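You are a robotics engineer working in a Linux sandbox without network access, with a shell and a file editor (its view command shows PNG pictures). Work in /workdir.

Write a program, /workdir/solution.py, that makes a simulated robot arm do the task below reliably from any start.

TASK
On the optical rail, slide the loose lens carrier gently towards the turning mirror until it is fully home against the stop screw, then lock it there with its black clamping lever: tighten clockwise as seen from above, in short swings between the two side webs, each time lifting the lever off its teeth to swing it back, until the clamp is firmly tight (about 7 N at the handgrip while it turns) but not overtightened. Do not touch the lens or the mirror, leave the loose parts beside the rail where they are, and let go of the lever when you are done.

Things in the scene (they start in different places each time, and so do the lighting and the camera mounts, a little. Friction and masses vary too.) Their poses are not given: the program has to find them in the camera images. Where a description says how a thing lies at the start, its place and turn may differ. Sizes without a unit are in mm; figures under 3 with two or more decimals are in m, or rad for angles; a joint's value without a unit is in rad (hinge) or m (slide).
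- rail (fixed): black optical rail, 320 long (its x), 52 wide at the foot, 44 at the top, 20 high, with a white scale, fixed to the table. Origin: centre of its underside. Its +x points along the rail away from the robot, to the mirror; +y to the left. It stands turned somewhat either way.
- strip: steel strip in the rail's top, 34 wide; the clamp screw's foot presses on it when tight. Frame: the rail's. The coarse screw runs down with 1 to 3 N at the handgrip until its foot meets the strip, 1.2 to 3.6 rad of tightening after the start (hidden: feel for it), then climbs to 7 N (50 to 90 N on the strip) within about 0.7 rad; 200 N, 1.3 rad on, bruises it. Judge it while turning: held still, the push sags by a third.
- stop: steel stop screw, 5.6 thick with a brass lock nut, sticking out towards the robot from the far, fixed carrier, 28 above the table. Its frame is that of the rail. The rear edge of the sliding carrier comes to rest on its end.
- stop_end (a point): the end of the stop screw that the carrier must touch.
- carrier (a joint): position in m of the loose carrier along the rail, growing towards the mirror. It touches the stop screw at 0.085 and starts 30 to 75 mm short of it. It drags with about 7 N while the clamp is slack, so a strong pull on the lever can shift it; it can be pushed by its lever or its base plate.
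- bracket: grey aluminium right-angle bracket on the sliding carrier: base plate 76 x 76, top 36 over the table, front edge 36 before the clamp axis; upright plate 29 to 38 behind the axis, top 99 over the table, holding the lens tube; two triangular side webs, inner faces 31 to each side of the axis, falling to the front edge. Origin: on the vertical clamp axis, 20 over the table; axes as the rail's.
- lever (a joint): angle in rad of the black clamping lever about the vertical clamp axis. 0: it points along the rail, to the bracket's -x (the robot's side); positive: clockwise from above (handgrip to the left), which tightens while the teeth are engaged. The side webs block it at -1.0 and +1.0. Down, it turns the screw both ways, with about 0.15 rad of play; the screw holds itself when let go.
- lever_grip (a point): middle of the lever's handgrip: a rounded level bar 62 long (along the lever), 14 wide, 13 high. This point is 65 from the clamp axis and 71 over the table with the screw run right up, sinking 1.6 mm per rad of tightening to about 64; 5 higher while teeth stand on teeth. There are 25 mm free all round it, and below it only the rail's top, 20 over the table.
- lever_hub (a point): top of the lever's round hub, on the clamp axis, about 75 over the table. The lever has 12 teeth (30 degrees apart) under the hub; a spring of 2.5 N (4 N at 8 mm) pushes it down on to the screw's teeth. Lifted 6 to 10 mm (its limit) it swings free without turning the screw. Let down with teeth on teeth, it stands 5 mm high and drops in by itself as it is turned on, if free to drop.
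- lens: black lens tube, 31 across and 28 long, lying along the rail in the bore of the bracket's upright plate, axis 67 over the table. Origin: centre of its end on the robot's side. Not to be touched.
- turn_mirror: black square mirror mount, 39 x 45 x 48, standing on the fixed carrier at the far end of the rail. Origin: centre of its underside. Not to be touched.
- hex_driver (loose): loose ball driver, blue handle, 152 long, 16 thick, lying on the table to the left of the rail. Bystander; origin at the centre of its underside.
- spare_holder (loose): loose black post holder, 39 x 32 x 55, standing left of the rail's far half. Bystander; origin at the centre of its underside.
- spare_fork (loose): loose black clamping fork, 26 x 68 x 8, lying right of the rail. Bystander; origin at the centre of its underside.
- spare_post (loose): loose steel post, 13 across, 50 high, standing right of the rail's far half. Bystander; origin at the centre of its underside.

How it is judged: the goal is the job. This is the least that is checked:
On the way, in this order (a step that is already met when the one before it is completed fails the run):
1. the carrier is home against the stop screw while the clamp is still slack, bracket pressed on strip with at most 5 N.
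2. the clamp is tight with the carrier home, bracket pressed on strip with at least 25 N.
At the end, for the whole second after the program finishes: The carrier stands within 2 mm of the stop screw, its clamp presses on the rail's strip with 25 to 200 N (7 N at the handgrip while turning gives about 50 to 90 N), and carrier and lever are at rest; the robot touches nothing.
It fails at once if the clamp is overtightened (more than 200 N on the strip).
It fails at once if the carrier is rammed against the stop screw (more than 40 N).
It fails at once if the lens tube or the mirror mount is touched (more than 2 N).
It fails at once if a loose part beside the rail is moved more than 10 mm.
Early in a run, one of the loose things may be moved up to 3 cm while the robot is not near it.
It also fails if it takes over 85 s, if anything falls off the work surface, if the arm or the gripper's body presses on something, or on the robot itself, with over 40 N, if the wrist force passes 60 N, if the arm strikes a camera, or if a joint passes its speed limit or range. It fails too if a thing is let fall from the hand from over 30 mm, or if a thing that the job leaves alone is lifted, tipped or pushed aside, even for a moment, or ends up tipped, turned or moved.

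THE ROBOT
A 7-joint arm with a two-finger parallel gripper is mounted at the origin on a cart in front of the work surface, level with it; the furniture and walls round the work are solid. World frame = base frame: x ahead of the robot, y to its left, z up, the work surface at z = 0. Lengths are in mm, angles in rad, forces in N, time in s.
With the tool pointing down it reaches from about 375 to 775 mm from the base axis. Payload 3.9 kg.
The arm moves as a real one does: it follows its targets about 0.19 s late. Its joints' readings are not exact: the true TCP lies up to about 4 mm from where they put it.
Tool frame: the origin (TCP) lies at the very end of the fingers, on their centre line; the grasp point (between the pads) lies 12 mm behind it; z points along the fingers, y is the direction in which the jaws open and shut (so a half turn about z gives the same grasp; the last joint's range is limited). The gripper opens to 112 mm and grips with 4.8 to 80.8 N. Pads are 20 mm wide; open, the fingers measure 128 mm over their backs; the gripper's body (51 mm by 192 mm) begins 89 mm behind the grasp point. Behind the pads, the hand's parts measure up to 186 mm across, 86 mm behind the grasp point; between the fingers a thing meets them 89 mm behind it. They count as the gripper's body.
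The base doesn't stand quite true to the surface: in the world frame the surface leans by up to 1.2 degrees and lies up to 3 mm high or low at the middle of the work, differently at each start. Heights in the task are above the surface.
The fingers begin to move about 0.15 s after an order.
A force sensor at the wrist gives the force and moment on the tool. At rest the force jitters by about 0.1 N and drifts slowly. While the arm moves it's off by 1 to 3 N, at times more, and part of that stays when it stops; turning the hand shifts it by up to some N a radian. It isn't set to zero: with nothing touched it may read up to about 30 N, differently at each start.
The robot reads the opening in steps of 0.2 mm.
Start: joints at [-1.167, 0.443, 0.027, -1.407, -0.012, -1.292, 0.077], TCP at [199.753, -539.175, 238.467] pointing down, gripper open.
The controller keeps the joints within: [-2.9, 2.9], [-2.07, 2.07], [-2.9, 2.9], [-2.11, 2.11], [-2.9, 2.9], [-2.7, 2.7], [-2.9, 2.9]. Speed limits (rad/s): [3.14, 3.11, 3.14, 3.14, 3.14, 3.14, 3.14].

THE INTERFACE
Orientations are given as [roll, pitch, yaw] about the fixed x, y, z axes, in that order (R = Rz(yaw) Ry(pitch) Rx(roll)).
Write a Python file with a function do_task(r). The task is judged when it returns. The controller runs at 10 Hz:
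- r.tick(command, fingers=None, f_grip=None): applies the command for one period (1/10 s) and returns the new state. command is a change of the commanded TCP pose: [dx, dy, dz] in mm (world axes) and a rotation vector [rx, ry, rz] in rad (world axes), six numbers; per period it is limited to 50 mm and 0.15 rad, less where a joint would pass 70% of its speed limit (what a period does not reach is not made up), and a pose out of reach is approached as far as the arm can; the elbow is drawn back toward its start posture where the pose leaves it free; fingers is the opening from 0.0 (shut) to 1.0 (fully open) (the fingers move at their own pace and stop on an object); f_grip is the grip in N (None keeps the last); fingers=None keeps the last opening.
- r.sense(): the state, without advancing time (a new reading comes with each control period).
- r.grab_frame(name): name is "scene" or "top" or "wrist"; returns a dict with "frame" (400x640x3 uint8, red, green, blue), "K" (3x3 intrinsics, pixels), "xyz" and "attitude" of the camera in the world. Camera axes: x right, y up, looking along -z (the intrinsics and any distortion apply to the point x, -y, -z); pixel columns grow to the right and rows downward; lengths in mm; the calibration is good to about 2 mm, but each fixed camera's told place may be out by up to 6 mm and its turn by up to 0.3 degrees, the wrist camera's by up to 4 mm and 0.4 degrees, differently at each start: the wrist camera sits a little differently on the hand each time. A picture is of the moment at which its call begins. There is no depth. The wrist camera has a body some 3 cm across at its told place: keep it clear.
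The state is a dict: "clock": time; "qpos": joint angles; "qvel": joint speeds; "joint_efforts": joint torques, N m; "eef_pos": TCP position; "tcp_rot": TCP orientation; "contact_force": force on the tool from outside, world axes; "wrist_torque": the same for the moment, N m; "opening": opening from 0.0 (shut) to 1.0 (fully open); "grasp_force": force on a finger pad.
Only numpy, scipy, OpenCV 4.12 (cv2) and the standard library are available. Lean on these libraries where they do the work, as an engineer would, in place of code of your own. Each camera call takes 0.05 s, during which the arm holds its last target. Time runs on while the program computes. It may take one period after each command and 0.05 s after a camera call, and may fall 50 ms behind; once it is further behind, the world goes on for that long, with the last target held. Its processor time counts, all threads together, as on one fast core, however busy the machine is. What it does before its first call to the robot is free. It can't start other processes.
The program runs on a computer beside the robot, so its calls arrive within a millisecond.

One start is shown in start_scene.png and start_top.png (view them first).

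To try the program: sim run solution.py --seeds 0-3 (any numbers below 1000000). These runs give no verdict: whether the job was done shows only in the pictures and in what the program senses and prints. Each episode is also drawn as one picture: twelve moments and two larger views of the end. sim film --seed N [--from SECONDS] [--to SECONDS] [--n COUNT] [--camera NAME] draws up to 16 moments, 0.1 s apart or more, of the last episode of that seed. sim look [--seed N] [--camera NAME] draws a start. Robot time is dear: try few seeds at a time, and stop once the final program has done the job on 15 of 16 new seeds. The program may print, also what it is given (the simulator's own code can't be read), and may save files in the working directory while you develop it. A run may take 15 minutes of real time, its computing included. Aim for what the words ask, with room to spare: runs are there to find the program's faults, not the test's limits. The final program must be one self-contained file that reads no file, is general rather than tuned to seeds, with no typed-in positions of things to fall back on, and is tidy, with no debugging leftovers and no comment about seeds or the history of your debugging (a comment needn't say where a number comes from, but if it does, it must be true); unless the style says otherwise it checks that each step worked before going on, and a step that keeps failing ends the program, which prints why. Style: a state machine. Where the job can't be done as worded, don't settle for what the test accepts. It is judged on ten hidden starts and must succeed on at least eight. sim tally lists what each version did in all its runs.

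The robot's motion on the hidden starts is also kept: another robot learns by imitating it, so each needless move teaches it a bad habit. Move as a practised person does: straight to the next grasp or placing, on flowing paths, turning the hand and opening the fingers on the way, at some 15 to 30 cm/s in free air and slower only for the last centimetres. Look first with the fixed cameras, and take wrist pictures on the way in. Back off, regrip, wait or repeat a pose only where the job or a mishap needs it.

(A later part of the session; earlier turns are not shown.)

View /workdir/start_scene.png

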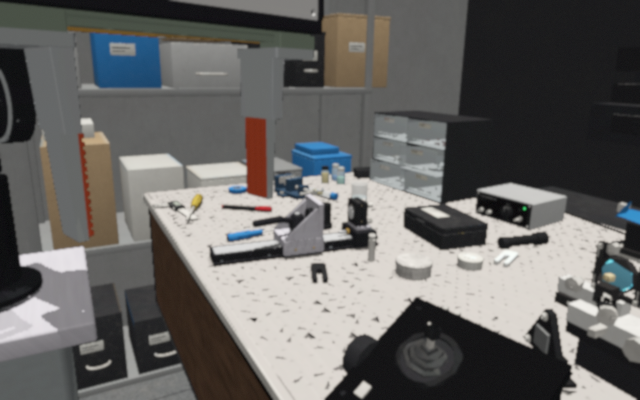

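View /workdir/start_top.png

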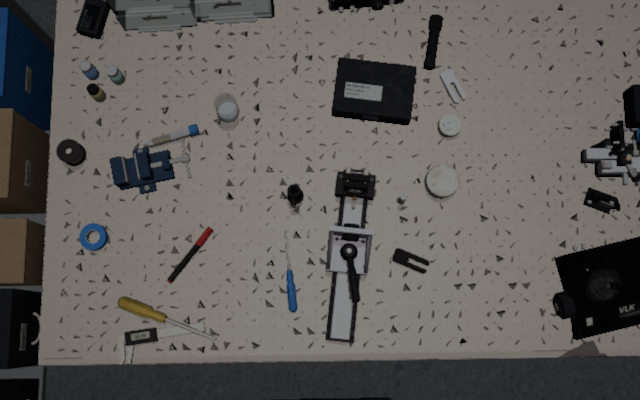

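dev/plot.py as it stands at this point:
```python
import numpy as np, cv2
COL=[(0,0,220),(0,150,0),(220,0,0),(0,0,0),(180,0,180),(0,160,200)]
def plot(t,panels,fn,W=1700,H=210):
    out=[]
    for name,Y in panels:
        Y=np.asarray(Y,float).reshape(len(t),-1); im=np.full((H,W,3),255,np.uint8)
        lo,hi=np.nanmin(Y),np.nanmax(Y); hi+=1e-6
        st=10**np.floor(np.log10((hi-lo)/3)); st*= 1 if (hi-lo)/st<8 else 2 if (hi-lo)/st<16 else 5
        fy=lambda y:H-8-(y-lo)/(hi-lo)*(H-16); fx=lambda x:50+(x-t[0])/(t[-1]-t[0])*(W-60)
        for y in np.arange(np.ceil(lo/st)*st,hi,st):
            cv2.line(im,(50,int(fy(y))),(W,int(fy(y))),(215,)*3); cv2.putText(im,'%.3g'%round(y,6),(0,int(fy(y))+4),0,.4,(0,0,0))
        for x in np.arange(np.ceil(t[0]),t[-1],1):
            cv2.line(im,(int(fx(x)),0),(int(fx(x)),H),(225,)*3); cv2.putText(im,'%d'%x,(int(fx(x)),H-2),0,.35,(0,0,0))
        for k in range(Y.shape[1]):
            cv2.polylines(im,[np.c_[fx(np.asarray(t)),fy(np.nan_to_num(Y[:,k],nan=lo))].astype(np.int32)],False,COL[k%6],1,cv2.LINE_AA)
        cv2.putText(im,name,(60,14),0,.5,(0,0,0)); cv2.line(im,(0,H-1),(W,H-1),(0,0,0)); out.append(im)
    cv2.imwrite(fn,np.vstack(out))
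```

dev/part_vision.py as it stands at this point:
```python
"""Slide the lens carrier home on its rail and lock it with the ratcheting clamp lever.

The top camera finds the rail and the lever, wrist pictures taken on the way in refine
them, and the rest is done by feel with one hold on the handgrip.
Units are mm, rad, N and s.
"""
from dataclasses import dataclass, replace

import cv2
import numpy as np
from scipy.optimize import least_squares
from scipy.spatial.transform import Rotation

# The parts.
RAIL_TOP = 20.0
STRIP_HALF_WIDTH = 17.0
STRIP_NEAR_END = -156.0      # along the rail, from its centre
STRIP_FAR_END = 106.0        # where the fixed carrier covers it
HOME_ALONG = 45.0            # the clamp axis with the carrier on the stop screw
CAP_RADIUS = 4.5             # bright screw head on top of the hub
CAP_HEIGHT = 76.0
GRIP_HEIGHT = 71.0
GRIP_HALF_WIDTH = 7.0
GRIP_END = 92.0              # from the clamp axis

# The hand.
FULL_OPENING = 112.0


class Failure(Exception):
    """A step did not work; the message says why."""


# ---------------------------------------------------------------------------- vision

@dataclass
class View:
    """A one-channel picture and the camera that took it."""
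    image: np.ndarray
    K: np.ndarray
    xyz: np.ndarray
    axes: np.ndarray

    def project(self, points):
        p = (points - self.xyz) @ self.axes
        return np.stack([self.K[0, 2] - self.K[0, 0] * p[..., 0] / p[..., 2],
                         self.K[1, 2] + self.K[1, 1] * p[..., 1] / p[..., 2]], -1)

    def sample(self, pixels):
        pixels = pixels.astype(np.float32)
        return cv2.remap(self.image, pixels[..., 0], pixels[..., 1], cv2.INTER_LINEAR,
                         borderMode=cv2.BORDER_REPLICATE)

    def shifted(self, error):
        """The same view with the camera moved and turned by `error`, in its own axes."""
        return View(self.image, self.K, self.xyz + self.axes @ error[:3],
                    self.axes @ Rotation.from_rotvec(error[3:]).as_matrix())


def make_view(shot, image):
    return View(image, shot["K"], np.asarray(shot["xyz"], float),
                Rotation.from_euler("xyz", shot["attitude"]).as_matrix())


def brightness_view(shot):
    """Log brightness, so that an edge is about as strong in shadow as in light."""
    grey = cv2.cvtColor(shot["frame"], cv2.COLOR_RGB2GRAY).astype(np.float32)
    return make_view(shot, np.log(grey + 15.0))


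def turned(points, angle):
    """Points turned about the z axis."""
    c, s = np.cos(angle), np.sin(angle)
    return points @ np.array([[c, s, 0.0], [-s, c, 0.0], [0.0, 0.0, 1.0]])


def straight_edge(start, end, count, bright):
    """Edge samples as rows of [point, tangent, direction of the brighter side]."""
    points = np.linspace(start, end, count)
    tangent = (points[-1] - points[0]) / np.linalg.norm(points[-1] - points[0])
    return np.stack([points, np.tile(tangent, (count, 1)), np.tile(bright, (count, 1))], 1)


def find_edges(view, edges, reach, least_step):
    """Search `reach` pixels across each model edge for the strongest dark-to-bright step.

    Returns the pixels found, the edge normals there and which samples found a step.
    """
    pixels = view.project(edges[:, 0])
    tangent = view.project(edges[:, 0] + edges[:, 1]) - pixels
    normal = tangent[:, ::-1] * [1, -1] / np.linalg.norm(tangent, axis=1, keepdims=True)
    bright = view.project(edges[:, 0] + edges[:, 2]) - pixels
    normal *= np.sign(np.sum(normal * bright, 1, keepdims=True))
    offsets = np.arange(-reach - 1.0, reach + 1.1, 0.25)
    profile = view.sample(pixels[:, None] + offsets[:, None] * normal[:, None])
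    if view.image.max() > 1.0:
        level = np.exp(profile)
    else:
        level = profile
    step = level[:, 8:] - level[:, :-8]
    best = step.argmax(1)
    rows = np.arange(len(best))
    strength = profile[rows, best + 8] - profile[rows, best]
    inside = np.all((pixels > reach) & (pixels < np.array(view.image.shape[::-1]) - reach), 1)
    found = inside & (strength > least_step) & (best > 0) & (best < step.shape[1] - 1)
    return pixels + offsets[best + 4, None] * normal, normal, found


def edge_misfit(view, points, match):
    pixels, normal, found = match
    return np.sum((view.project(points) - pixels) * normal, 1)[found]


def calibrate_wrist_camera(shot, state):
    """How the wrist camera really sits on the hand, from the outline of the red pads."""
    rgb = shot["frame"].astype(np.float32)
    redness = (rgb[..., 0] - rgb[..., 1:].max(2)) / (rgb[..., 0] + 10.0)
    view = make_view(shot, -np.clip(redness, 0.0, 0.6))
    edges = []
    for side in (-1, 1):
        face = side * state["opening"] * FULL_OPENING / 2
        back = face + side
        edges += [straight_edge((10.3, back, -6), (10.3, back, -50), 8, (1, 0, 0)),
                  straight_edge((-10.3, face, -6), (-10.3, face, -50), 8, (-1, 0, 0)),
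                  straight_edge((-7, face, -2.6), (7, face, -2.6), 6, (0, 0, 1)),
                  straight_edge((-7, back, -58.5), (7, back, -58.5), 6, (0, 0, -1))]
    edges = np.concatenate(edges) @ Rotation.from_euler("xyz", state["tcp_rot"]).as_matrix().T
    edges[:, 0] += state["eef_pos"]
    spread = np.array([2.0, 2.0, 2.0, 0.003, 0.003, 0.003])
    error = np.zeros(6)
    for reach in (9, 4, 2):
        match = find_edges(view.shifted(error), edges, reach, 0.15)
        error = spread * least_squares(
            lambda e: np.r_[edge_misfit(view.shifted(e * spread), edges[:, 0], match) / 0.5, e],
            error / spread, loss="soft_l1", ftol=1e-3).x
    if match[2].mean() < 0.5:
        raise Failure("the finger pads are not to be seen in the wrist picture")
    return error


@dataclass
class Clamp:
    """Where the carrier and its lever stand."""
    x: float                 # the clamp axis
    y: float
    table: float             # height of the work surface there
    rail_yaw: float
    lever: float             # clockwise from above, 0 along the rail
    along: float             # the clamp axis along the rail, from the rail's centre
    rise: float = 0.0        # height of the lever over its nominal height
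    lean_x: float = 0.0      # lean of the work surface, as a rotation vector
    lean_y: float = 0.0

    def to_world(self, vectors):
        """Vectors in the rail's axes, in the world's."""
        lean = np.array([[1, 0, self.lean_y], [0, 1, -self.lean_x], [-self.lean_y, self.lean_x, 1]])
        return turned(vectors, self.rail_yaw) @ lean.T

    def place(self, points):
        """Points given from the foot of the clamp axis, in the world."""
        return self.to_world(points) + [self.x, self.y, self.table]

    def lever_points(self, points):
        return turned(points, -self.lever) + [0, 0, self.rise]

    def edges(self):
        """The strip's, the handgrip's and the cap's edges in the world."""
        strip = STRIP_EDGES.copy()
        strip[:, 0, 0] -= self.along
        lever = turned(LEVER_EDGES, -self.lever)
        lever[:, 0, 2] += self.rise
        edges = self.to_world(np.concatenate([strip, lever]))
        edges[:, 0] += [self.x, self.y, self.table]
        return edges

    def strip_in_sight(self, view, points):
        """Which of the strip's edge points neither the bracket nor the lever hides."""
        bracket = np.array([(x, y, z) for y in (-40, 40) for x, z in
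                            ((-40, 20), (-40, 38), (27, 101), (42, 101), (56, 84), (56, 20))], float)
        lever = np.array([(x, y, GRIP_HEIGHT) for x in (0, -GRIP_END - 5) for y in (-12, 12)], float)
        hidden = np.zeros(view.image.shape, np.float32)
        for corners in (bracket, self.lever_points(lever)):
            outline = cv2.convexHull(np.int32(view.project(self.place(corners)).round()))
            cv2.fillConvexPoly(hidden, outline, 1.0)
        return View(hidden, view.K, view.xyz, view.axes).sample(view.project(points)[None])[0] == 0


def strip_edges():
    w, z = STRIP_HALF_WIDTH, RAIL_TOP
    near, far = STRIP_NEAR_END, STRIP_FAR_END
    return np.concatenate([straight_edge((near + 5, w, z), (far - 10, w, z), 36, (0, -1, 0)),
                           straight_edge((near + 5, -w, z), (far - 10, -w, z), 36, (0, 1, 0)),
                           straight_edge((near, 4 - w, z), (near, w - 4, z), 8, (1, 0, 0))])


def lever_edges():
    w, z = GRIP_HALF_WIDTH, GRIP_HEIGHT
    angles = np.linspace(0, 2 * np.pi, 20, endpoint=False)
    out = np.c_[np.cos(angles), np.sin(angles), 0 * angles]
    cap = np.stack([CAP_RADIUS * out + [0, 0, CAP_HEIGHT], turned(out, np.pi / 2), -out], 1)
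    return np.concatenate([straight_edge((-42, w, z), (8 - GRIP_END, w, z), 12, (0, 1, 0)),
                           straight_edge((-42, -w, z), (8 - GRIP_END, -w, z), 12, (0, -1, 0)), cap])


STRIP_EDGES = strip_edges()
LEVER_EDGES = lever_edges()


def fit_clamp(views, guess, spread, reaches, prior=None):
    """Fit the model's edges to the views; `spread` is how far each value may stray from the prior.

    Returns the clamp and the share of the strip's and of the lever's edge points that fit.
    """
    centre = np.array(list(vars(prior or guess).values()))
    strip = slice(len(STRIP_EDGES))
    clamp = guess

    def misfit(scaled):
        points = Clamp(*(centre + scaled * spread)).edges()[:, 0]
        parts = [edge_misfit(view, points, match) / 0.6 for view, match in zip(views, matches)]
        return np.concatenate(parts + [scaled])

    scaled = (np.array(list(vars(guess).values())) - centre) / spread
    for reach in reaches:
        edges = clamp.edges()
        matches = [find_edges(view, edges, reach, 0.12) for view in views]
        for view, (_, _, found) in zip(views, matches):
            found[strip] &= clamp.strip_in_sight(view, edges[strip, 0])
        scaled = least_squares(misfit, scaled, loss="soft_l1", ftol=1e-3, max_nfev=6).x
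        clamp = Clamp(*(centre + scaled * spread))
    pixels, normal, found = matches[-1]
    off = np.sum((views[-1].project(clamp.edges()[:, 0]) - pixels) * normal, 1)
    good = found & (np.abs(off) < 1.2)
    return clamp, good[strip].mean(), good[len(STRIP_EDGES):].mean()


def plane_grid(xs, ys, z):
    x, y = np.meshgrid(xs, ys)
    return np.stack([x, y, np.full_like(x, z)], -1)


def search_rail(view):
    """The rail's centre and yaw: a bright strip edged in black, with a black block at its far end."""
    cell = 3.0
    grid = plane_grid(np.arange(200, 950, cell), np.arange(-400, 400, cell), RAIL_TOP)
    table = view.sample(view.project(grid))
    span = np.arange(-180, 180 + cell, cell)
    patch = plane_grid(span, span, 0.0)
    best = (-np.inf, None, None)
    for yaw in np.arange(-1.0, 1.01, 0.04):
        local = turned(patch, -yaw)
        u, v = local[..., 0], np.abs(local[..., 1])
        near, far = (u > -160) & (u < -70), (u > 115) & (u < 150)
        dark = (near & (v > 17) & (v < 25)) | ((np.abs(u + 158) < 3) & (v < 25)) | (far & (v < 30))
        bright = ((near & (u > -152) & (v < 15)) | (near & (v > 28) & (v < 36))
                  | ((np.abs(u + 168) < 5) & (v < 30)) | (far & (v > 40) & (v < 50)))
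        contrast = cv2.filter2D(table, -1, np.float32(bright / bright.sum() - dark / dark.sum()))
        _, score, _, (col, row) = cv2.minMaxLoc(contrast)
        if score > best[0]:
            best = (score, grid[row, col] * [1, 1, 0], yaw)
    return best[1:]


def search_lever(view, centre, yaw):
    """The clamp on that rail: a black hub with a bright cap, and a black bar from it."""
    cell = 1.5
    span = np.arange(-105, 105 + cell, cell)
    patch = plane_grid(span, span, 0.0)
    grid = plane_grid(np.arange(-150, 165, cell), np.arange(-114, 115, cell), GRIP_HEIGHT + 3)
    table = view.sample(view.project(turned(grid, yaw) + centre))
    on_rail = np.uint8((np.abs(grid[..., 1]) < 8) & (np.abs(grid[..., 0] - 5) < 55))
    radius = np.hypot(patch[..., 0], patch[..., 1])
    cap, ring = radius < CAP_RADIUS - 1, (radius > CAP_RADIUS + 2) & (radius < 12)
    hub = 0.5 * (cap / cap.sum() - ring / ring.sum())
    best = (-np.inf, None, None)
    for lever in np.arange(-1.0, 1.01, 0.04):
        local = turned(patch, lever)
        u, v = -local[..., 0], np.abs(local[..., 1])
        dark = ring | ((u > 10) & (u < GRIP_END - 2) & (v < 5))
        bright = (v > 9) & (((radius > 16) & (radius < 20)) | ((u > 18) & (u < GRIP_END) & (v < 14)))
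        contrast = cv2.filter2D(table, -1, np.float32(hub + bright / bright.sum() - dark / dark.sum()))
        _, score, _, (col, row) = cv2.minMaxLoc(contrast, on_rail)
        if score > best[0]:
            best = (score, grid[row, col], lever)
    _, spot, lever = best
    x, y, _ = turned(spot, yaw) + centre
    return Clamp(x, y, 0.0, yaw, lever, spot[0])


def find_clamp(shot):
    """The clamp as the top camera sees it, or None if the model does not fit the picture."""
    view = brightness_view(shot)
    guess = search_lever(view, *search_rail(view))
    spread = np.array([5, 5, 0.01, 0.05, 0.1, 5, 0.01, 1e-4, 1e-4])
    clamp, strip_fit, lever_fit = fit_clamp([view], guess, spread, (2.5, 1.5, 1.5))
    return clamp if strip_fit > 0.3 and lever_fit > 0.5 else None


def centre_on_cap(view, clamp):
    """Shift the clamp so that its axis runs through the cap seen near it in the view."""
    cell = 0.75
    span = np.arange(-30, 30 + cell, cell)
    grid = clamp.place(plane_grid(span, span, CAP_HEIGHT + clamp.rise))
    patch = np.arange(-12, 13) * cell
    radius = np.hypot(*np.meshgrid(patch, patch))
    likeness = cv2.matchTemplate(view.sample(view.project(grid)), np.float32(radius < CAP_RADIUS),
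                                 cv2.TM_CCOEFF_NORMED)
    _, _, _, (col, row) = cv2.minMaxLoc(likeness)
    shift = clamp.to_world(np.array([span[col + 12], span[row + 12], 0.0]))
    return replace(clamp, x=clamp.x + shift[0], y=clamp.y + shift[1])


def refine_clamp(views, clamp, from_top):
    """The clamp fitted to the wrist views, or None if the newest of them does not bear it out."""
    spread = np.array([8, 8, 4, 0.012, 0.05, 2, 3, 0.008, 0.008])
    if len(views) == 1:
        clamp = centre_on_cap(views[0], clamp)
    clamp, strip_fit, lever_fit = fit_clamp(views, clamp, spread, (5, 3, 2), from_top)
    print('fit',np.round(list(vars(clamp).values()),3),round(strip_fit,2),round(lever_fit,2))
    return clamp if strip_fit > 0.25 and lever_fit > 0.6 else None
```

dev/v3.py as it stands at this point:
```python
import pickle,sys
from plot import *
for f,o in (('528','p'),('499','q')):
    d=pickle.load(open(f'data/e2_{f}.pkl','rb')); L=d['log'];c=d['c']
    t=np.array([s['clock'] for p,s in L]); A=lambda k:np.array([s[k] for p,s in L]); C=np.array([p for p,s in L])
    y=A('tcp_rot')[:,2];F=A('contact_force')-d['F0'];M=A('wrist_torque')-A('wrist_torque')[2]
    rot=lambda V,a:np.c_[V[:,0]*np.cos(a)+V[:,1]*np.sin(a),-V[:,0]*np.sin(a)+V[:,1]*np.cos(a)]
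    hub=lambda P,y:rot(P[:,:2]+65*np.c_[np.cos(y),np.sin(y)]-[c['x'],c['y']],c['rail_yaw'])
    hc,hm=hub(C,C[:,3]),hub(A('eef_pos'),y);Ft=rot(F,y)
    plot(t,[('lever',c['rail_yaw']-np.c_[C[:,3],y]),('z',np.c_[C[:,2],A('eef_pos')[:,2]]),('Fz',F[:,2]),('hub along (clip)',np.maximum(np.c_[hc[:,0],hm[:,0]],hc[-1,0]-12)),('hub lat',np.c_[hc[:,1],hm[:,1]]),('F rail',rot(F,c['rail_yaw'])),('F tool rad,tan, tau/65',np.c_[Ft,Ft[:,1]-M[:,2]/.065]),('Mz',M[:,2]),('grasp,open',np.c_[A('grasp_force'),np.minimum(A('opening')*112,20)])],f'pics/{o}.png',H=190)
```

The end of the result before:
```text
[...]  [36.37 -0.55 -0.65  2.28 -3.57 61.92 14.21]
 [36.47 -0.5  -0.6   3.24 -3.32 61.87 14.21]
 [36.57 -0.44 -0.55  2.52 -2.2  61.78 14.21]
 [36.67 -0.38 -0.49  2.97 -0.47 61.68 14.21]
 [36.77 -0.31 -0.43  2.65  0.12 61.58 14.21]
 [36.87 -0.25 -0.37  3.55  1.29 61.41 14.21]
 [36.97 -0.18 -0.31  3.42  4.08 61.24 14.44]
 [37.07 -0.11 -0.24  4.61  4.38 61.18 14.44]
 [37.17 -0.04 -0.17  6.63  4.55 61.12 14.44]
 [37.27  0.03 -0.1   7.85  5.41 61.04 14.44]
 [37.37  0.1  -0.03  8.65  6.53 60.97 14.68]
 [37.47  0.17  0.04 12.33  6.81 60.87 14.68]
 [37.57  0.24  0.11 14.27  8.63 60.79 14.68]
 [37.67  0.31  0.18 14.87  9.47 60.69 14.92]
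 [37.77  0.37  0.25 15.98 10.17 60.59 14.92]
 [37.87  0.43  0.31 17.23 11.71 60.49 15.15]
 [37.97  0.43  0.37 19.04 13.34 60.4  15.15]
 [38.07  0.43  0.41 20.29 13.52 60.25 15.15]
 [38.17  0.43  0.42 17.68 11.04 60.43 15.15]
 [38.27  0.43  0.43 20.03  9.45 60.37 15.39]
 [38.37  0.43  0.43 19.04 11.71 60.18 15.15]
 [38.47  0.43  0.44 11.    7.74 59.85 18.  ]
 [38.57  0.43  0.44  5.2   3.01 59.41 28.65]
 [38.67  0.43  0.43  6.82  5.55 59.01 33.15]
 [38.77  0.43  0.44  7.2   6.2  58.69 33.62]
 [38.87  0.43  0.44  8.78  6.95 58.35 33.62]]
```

```bash
cd /workdir; python3 - <<'E'
s=open('dev/part_vision.py').read()
s=s.replace("    print('fit',np.round(list(vars(clamp).values()),3),round(strip_fit,2),round(lever_fit,2))\n","")
s=s.replace('''GRIP_END = 92.0              # from the clamp axis

# The hand.
FULL_OPENING = 112.0
''','''GRIP_RADIUS = 65.0           # from the clamp axis to the handgrip's middle
GRIP_END = 92.0
TOOTH = np.pi / 6
PLAY = 0.15
SINK_PER_RAD = 1.6
LEAST_RUN_DOWN = 1.2         # tightening before the screw's foot can meet the strip

# The hand.
PERIOD = 0.1
LAG_TICKS = 2
FULL_OPENING = 112.0
CLEAR_OPENING = 36.0         # round the handgrip, inside the free space
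PAD_DEPTH = 12.0             # from the grasp point to the fingertips
GRIP_FORCE = 45.0

# The work.
TRAVEL_SPEED = 210.0         # mean speed in free air
CLEARANCE = 70.0             # height of the hand over its grasp when it has backed off
HOME_PUSH = 13.0             # along the rail: well over the carrier's drag
HOLD_PUSH = 5.0              # keeps the carrier on the stop while the lever is worked
SEAT_PRESS = 1.0             # keeps the lever down on its teeth
LIFT = 9.0
LIFT_PULL = 7.5              # more than spring and weight: the lever is at its upper limit
SWING_END = 0.84             # the webs stand at 1.0
LAST_SWING_END = 0.92
CLIMBING_LOAD = 4.5          # at the handgrip: more than the screw takes to run down
TIGHT_LOAD = 7.0
FORCE_LIMIT = 32.0
GIVE = 0.45                  # mm/s by which the hand yields to each N of force error
MAX_SWINGS = 7
MAX_TRIES = 3
''')
s=s.replace('''    """A step did not work; the message says why."""
''','''    """A step did not work and cannot be put right; the message says why."""
''')
open('dev/part_vision.py','w').write(s)
E
cat > dev/part_ctl.py <<'E'


# ---------------------------------------------------------------------------- motion

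def ease(u):
    u = np.clip(u, 0.0, 1.0)
    return u * u * (3 - 2 * u)


def heading(yaw):
    return np.array([np.cos(yaw), np.sin(yaw)])


class Hand:
    """The downward-pointing hand; a pose is [x, y, z, yaw]."""

    def __init__(self, robot):
        self.robot = robot
        self.states = [robot.sense()]
        self.targets = [self.pose]
        self.force_zero = np.zeros(3)
        self.moment_zero = 0.0
        self.tare()

    @property
    def state(self):
        return self.states[-1]

    @property
    def target(self):
        return self.targets[-1].copy()

    @property
    def pose(self):
        return np.r_[self.state["eef_pos"], self.state["tcp_rot"][2]]

    @property
    def coming_pose(self):
        """Where the hand will be once it has caught up with the moves already ordered."""
        return self.pose + self.targets[-1] - self.targets[-LAG_TICKS - 1:][0]

    @property
    def opening(self):
        return self.state["opening"] * FULL_OPENING

    @property
    def force(self):
        return self.state["contact_force"] - self.force_zero

    @property
    def moment(self):
        """About the vertical through the TCP, in N mm."""
        return 1000.0 * (self.state["wrist_torque"][2] - self.moment_zero)

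    def tare(self):
        """Zero the force sensor on the last readings taken with nothing between the pads."""
        free = [s for s in self.states[-10:] if s["grasp_force"] < 0.1][-4:]
        self.force_zero = np.median([s["contact_force"] for s in free], 0)
        self.moment_zero = np.median([s["wrist_torque"][2] for s in free])

    def move(self, pose, opening=None):
        """One control period towards the pose."""
        step = pose - self.target
        fingers = None if opening is None else opening / FULL_OPENING
        self.states.append(self.robot.tick([*step[:3], 0.0, 0.0, step[3]], fingers, GRIP_FORCE))
        self.targets.append(np.array(pose))

    def glide(self, pose, duration, opening=None):
        start = self.target
        ticks = round(duration / PERIOD)
        for tick in range(1, ticks + 1):
            self.move(start + (pose - start) * ease(tick / ticks), opening)


class HeldLever:
    """The lever in the hand, moved about its axis while the hand yields to side forces."""

    def __init__(self, hand, rail_yaw):
        self.hand = hand
        self.rail_yaw = rail_yaw
        self.forward = heading(rail_yaw)
        self.left = heading(rail_yaw + np.pi / 2)
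        self.load_zero = np.poly1d([0.0])

    def axis_of(self, pose):
        return pose[:2] + GRIP_RADIUS * heading(pose[3])

    @property
    def angle(self):
        return self.rail_yaw - self.hand.pose[3]

    @property
    def target_angle(self):
        return self.rail_yaw - self.hand.target[3]

    @property
    def position(self):
        """Of the clamp axis, along the rail."""
        return self.axis_of(self.hand.pose) @ self.forward

    @property
    def push(self):
        """Of the hand on the carrier, towards the stop."""
        return -self.hand.force[:2] @ self.forward

    @property
    def raw_load(self):
        """The tightening moment about the clamp axis, as a force at the handgrip."""
        across = self.hand.force[:2] @ heading(self.hand.pose[3] + np.pi / 2)
        return self.hand.moment / GRIP_RADIUS - across

    @property
    def load(self):
        return self.raw_load - self.load_zero(self.angle)

    def seating_speed(self):
        """Vertical speed that keeps the lever lightly down and lets it drop into its teeth."""
        press = self.hand.force[2]
        hanging = np.clip(-press - 2.0, 0.0, 1.0)
        return GIVE * (press - SEAT_PRESS) - 3.0 * hanging

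    def step(self, turn=0.0, rise=0.0, slide=None):
        """One period at the given speeds; without `slide` the carrier is held against the stop."""
        if slide is None:
            slide = GIVE * (HOLD_PUSH - self.push)
        sideways = GIVE * (self.hand.force[:2] @ self.left)
        target = self.hand.target
        axis = self.axis_of(target) + PERIOD * (slide * self.forward + sideways * self.left)
        yaw = target[3] - PERIOD * turn
        self.hand.move(np.r_[axis - GRIP_RADIUS * heading(yaw), target[2] + PERIOD * rise, yaw])
        if np.linalg.norm(self.hand.force) > FORCE_LIMIT:
            raise Failure("the lever is jammed: too much force on the hand")
        if self.hand.opening < GRIP_HALF_WIDTH:
            raise Failure("the lever has slipped out of the fingers")


# ---------------------------------------------------------------------------- the job

class State(Enum):
    LOOK = auto()
    APPROACH = auto()
    GRASP = auto()
    BACK_OFF = auto()
    SLIDE = auto()
    TIGHTEN = auto()
    LIFT = auto()
    SWING_BACK = auto()
    LOWER = auto()
    RELEASE = auto()
    DONE = auto()


class Job:
    """Each state is the method of its name, which checks its result and returns the next state."""

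    def __init__(self, robot):
        self.robot = robot
        self.hand = Hand(robot)
        self.mishaps = Counter()
        self.camera_error = None
        self.seen_from_top = None
        self.clamp = None
        self.lever = None
        self.home = None         # position of the clamp axis with the carrier on the stop
        self.seat = None         # height of the hand with the lever down
        self.back_angle = None   # where the swing back is to end
        self.turned = 0.0        # sum of the tightening swings
        self.swings = 0

    def run(self):
        state = State.LOOK
        try:
            while state is not State.DONE:
                state = getattr(self, state.name.lower())()
        except Failure as failure:
            print(f"Gave up in {state.name}: {failure}")
            if self.lever is not None and state is not State.RELEASE:
                self.let_go()

    def retry(self, state, why):
        self.mishaps[why] += 1
        if self.mishaps[why] >= MAX_TRIES:
            raise Failure(why)
        print(f"Trying again: {why}")
        return state

    def grasp_pose(self):
        clamp = self.clamp
        tips = clamp.lever_points(np.array([-GRIP_RADIUS, 0.0, GRIP_HEIGHT - PAD_DEPTH]))
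        return np.r_[clamp.place(tips), clamp.rail_yaw - clamp.lever]

    def look(self):
        self.camera_error = calibrate_wrist_camera(self.robot.grab_frame("wrist"), self.hand.state)
        if self.camera_error is None:
            return self.retry(State.LOOK, "the wrist camera does not show the finger pads")
        self.clamp = self.seen_from_top = find_clamp(self.robot.grab_frame("top"))
        if self.clamp is None:
            return self.retry(State.LOOK, "the top camera does not show the rail and its lever")
        return State.APPROACH

    def approach(self):
        """One curve over to the handgrip and down round it, corrected by wrist pictures."""
        hand = self.hand
        start, goal = hand.target, self.grasp_pose()
        across = max(np.linalg.norm(goal[:2] - start[:2]) / TRAVEL_SPEED, 0.8)
        descent_start, end = max(across - 1.5, 0.5), across + 0.9
        picture_times = [0.78 * across, across - 0.2, across + 0.2]
        views = []
        for t in np.arange(PERIOD, end + PERIOD, PERIOD):
            goal += 0.5 * (self.grasp_pose() - goal)
            pose = start + (goal - start) * ease(t / across)
            pose[2] = start[2] + (goal[2] - start[2]) * ease((t - descent_start) / (end - descent_start))
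            hand.move(pose, CLEAR_OPENING)
            if t < across:
                hand.tare()
            elif np.linalg.norm(hand.force) > 10.0:
                return self.retry(State.BACK_OFF, "the fingers met something on the way down")
            if picture_times and t >= picture_times[0]:
                picture_times.pop(0)
                view = brightness_view(self.robot.grab_frame("wrist")).shifted(self.camera_error)
                refined = refine_clamp(views + [view], self.clamp, self.seen_from_top)
                if refined is not None:
                    self.clamp = refined
                    views.append(view)
                if not views and not picture_times:
                    return self.retry(State.BACK_OFF, "the wrist camera does not show the lever")
        return State.GRASP

    def grasp(self):
        hand = self.hand
        for _ in range(15):
            hand.move(hand.target, 0.0)
            if hand.state["grasp_force"] > 0.8 * GRIP_FORCE:
                break
        else:
            return self.retry(State.BACK_OFF, "the fingers did not get a firm hold")
        if abs(hand.opening - 2 * GRIP_HALF_WIDTH) > 2.5:
            return self.retry(State.BACK_OFF, "the fingers did not close on the handgrip")
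        hand.tare()
        self.lever = HeldLever(hand, self.clamp.rail_yaw)
        return State.SLIDE

    def back_off(self):
        pose = self.hand.target
        self.hand.glide(pose, 0.4, CLEAR_OPENING)
        pose[2] = self.grasp_pose()[2] + CLEARANCE
        self.hand.glide(pose, 0.8)
        return State.APPROACH

    def slide(self):
        """Push the carrier along by its lever, slowly at the end, until the stop holds it."""
        lever = self.lever
        stop = lever.position + HOME_ALONG - self.clamp.along
        speed, positions = 0.0, []
        for _ in range(100):
            to_go = stop - lever.axis_of(self.hand.coming_pose) @ lever.forward
            speed = min(speed + 15.0, np.clip(3.0 * to_go, 8.0, 55.0), 4.0 * (HOME_PUSH + 4.0 - lever.push) + 2 * max(to_go - 5, 0))
            lever.step(rise=lever.seating_speed(), slide=speed)
            positions.append(lever.position)
            stalled = len(positions) > 5 and positions[-1] - positions[-3] < 0.7
            if stalled and lever.push > HOME_PUSH and lever.position > stop - 4.0:
                break
            if lever.position > stop + 8.0:
                raise Failure("the carrier met no stop screw where it was seen")
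        else:
            raise Failure("the carrier sticks short of the stop screw")
        self.home = lever.position
        if lever.angle < SWING_END - 0.4:
            return State.TIGHTEN
        self.back_angle = -SWING_END
        return State.LIFT

    def tighten(self):
        """Swing clockwise, slowing as the load climbs, until it is tight or the web is near."""
        lever = self.lever
        self.swings += 1
        if self.swings > MAX_SWINGS:
            raise Failure("the clamp does not get tight")
        start, speed, loads = lever.angle, 0.0, [0.0, 0.0]
        while True:
            load = np.mean(loads[-2:])
            turned = self.turned + lever.angle - start
            climbing = load > CLIMBING_LOAD
            if min(loads[-2:]) > TIGHT_LOAD - 0.5 and load > TIGHT_LOAD:
                if turned < LEAST_RUN_DOWN:
                    raise Failure("the lever is blocked before the screw can have run down")
                if abs(lever.position - self.home) > 4.0:
                    raise Failure("the carrier has left the stop screw")
                return State.RELEASE
            to_go = max((LAST_SWING_END if climbing else SWING_END) - lever.target_angle, 0.0)
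            if to_go < 1e-3 and lever.target_angle - lever.angle < 0.03:
                break
            brisk = np.interp(turned, [LEAST_RUN_DOWN - 0.4, LEAST_RUN_DOWN], [0.9, 0.55])
            careful = np.interp(load, [CLIMBING_LOAD - 1.0, CLIMBING_LOAD + 0.5], [brisk, 0.15])
            speed = min(speed + 0.2, careful, np.sqrt(3.0 * to_go), to_go / PERIOD)
            lever.step(speed, lever.seating_speed() - SINK_PER_RAD * speed)
            loads.append(lever.load)
        self.turned = turned
        teeth = 2 if climbing else 3
        self.back_angle = lever.target_angle - teeth * TOOTH - PLAY / 2
        return State.LIFT

    def lift(self):
        """Ease the lever back into its play, so that the teeth do not bind, and raise it off them."""
        hand, lever = self.hand, self.lever
        self.seat = hand.pose[2]
        for tick in range(30):
            lifted = hand.pose[2] - self.seat
            pull = -hand.force[2]
            if lifted > LIFT - 2.0 or (lifted > 4.0 and pull > LIFT_PULL and abs(lever.load) < 2.0):
                return State.SWING_BACK
            to_go = self.seat + LIFT - hand.coming_pose[2]
            rise = np.clip(4.0 * to_go, 0.0, 16.0) if pull < LIFT_PULL else GIVE * (2 * LIFT_PULL - pull)
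            lever.step(-PLAY / 2 / (3 * PERIOD) if tick < 3 else 0.0, rise)
        raise Failure("the lever does not lift off its teeth")

    def swing_back(self):
        """Swing the lifted lever back; what the sensor reads meanwhile is its zero for the next swing."""
        hand, lever = self.hand, self.lever
        start = lever.target_angle
        ticks = round((0.5 + 0.8 * abs(start - self.back_angle)) / PERIOD)
        angles, loads = [], []
        for tick in range(1, ticks + 2):
            angle = start + (self.back_angle - start) * ease(tick / ticks)
            rise = min(2.0 * (self.seat + LIFT - hand.coming_pose[2]), GIVE * (LIFT_PULL + hand.force[2]))
            lever.step((angle - lever.target_angle) / PERIOD, rise)
            angles.append(lever.angle)
            loads.append(lever.raw_load)
            if len(loads) >= 3 and max(loads[-3:]) - loads[0] < -5.0:
                return self.retry(State.LIFT, "the lever drags on the swing back")
        lever.load_zero = np.poly1d(np.polyfit(angles, loads, 1))
        return State.LOWER

    def lower(self):
        """Let the lever down until it is back at its seat or stands on the teeth."""
        hand = self.hand
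        for _ in range(30):
            if hand.pose[2] < self.seat + 2.0 or hand.force[2] > 0.0:
                return State.TIGHTEN
            self.lever.step(rise=np.clip(4.0 * (self.seat - hand.coming_pose[2]), -16.0, 0.0))
        raise Failure("the lever does not go back down")

    def let_go(self):
        """Take the strain off the lever, open the fingers and rise clear."""
        hand = self.hand
        hand.glide(hand.pose, 0.2)
        for _ in range(10):
            hand.move(hand.target, CLEAR_OPENING)
            if hand.opening > CLEAR_OPENING - 10.0:
                hand.glide(hand.target + [0.0, 0.0, CLEARANCE, 0.0], 0.8)
                hand.glide(hand.target, LAG_TICKS * PERIOD)
                return True
        return False

    def release(self):
        if not self.let_go():
            return self.retry(State.RELEASE, "the fingers do not open")
        print("The carrier is home and its clamp is tight.")
        return State.DONE


def do_task(r):
    Job(r).run()
E
python3 - <<'E'
s=open('dev/part_vision.py').read()
s=s.replace("from dataclasses import dataclass, replace\n","from collections import Counter\nfrom dataclasses import dataclass, replace\nfrom enum import Enum, auto\n")
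s=s.replace('''    if match[2].mean() < 0.5:
        raise Failure("the finger pads are not to be seen in the wrist picture")
    return error
''','''    return error if match[2].mean() > 0.5 else None
''')
open('solution.py','w').write(s+open('dev/part_ctl.py').read())
E
cat > dev/tail.py <<'E'


import pickle, os
_do = do_task
def do_task(r):
    np.set_printoptions(suppress=True, linewidth=170, precision=3)
    g = globals(); rc = g['refine_clamp']; fc = g['fit_clamp']; shots=[]
    def fit(*a):
        o = fc(*a); print('fit', np.array(list(vars(o[0]).values())), round(o[1], 2), round(o[2], 2)); return o
    g['fit_clamp'] = fit
    job = Job(r); marks = []
    for s in State:
        n = s.name.lower()
        if n == 'done': continue
        def w(f=getattr(job, n), n=n):
            marks.append((n, len(job.hand.states) - 1, job.lever.load_zero.coeffs if job.lever else None)); return f()
        setattr(job, n, w)
    try: job.run()
    finally:
        g['fit_clamp'] = fc
        h = job.hand
        print(' '.join(f"{n}@{h.states[i]['clock']:.1f}" for n, i, _ in marks))
        pickle.dump(dict(states=h.states, targets=h.targets, marks=marks, c=vars(job.clamp), top=vars(job.seen_from_top), F0=h.force_zero, M0=h.moment_zero, home=job.home,
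                         err=job.camera_error, wrist=r.grab_frame('wrist')), open(f'/workdir/logs/{len(os.listdir("/workdir/logs")):03d}.pkl', 'wb'))
E
cat > dev/run.sh <<'E'
cd /workdir; mkdir -p logs; cat solution.py dev/tail.py > dev/trial.py; sim run dev/trial.py --seeds $1; ls logs | tail -n 3
E
cat > dev/v5.py <<'E'
import pickle,sys
from plot import *
def load(f):
    d=pickle.load(open(f'logs/{int(f):03d}.pkl','rb')); S=d['states'];c=d['c']
    d['t']=t=np.array([s['clock'] for s in S]); A=lambda k:np.array([s[k] for s in S]); C=np.array(d['targets'])
    y=A('tcp_rot')[:,2];F=A('contact_force')-d['F0'];M=A('wrist_torque')[:,2]-d['M0']
    rot=lambda V,a:np.c_[V[:,0]*np.cos(a)+V[:,1]*np.sin(a),-V[:,0]*np.sin(a)+V[:,1]*np.cos(a)]
    hub=lambda P,y:rot(P[:,:2]+65*np.c_[np.cos(y),np.sin(y)]-[c['x'],c['y']],c['rail_yaw'])+[c['along']-45,0]
    th=c['rail_yaw']-y;raw=M/.065-rot(F,y)[:,1];ld=raw.copy()
    for n,i,z in d['marks']:
        if z is not None: ld[i:]=raw[i:]-np.polyval(z,th[i:])
    d.update(hc=hub(C,C[:,3]),hm=hub(A('eef_pos'),y),th=th,thc=c['rail_yaw']-C[:,3],z=A('eef_pos')[:,2],zc=C[:,2],F=np.c_[rot(F,c['rail_yaw']),F[:,2]],raw=raw,ld=ld,op=A('opening')*112)
    return d
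if __name__=='__main__':
  P=[]
  for f,o in zip(sys.argv[1:],'pqrs'):
    d=load(f);i=[m[1] for m in d['marks'] if m[0]=='grasp'][0]-3;k=slice(i,None);zm=d['z'][i]
    plot(d['t'][k],[('lever',np.c_[d['thc'],d['th']][k]),('z',np.minimum(np.c_[d['zc'],d['z']],zm+14)[k]),('F along,lat,z',d['F'][k]),('hub cmd/meas along, lat',np.clip(np.c_[d['hc'][:,0],d['hm'][:,0],d['hc'][:,1],d['hm'][:,1]],-8,8)[k]),('load raw, zeroed',np.c_[d['raw'],d['ld']][k])],f'pics/{o}.png',H=220)
E
bash dev/run.sh 2-3; python3 dev/v5.py 0 1
```

View /workdir/pics/p.png

View /workdir/pics/q.png

```text
seed 2: ran (23.36 s, 0.26 s of it while the program computed)
  peaks (forces smoothed over 0.04 s; joint_speed as a share of its limit): {'wrist_N': 25.19, 'joint_speed': 0.41}
  printed:
    fit [528.82   41.785   0.     -0.392   0.011 -14.277  -0.      0.     -0.   ] 0.52 1.0
    fit [522.235  43.246   7.846  -0.379   0.016 -16.788  -0.034   0.002  -0.007] 0.48 1.0
    fit [522.88   44.745   3.191  -0.378   0.018 -15.284   1.667   0.012  -0.008] 0.38 1.0
    fit [523.698  44.226   3.811  -0.379   0.017 -14.935   2.51    0.011  -0.015] 0.38 1.0
    The carrier is home and its clamp is tight.
    look@0.0 approach@0.0 grasp@4.6 slide@5.0 tighten@7.0 lift@8.4 swing_back@9.1 lower@11.0 tighten@11.7 lift@14.9 swing_back@15.9 lower@17.8 tighten@18.6 release@20.5
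seed 3: ran (24.28 s, 0.28 s of it while the program computed)
  peaks (forces smoothed over 0.04 s; joint_speed as a share of its limit): {'wrist_N': 19.29, 'joint_speed': 0.43}
  printed:
    fit [499.999  47.426   0.     -0.217   0.74  -31.723  -0.      0.     -0.   ] 0.61 0.89
    fit [499.243  55.819   3.206  -0.2     0.76  -33.665  -1.419   0.002  -0.008] 0.49 0.86
    fit [501.367  56.895  -0.54   -0.206   0.758 -31.134  -2.712   0.003  -0.022] 0.56 0.95
    fit [502.01   56.787  -0.581  -0.206   0.757 -30.92   -2.542   0.006  -0.027] 0.55 0.98
    The carrier is home and its clamp is tight.
    look@0.0 approach@0.0 grasp@4.7 slide@5.1 lift@7.6 swing_back@8.7 lower@10.5 tighten@11.5 lift@14.3 swing_back@15.0 lower@16.9 tighten@17.7 release@21.4
seed 2 drawn, picture: /workdir/pics/film_18_2.png
seed 3 drawn, picture: /workdir/pics/film_18_3.png
2 run
000.pkl
001.pkl
```

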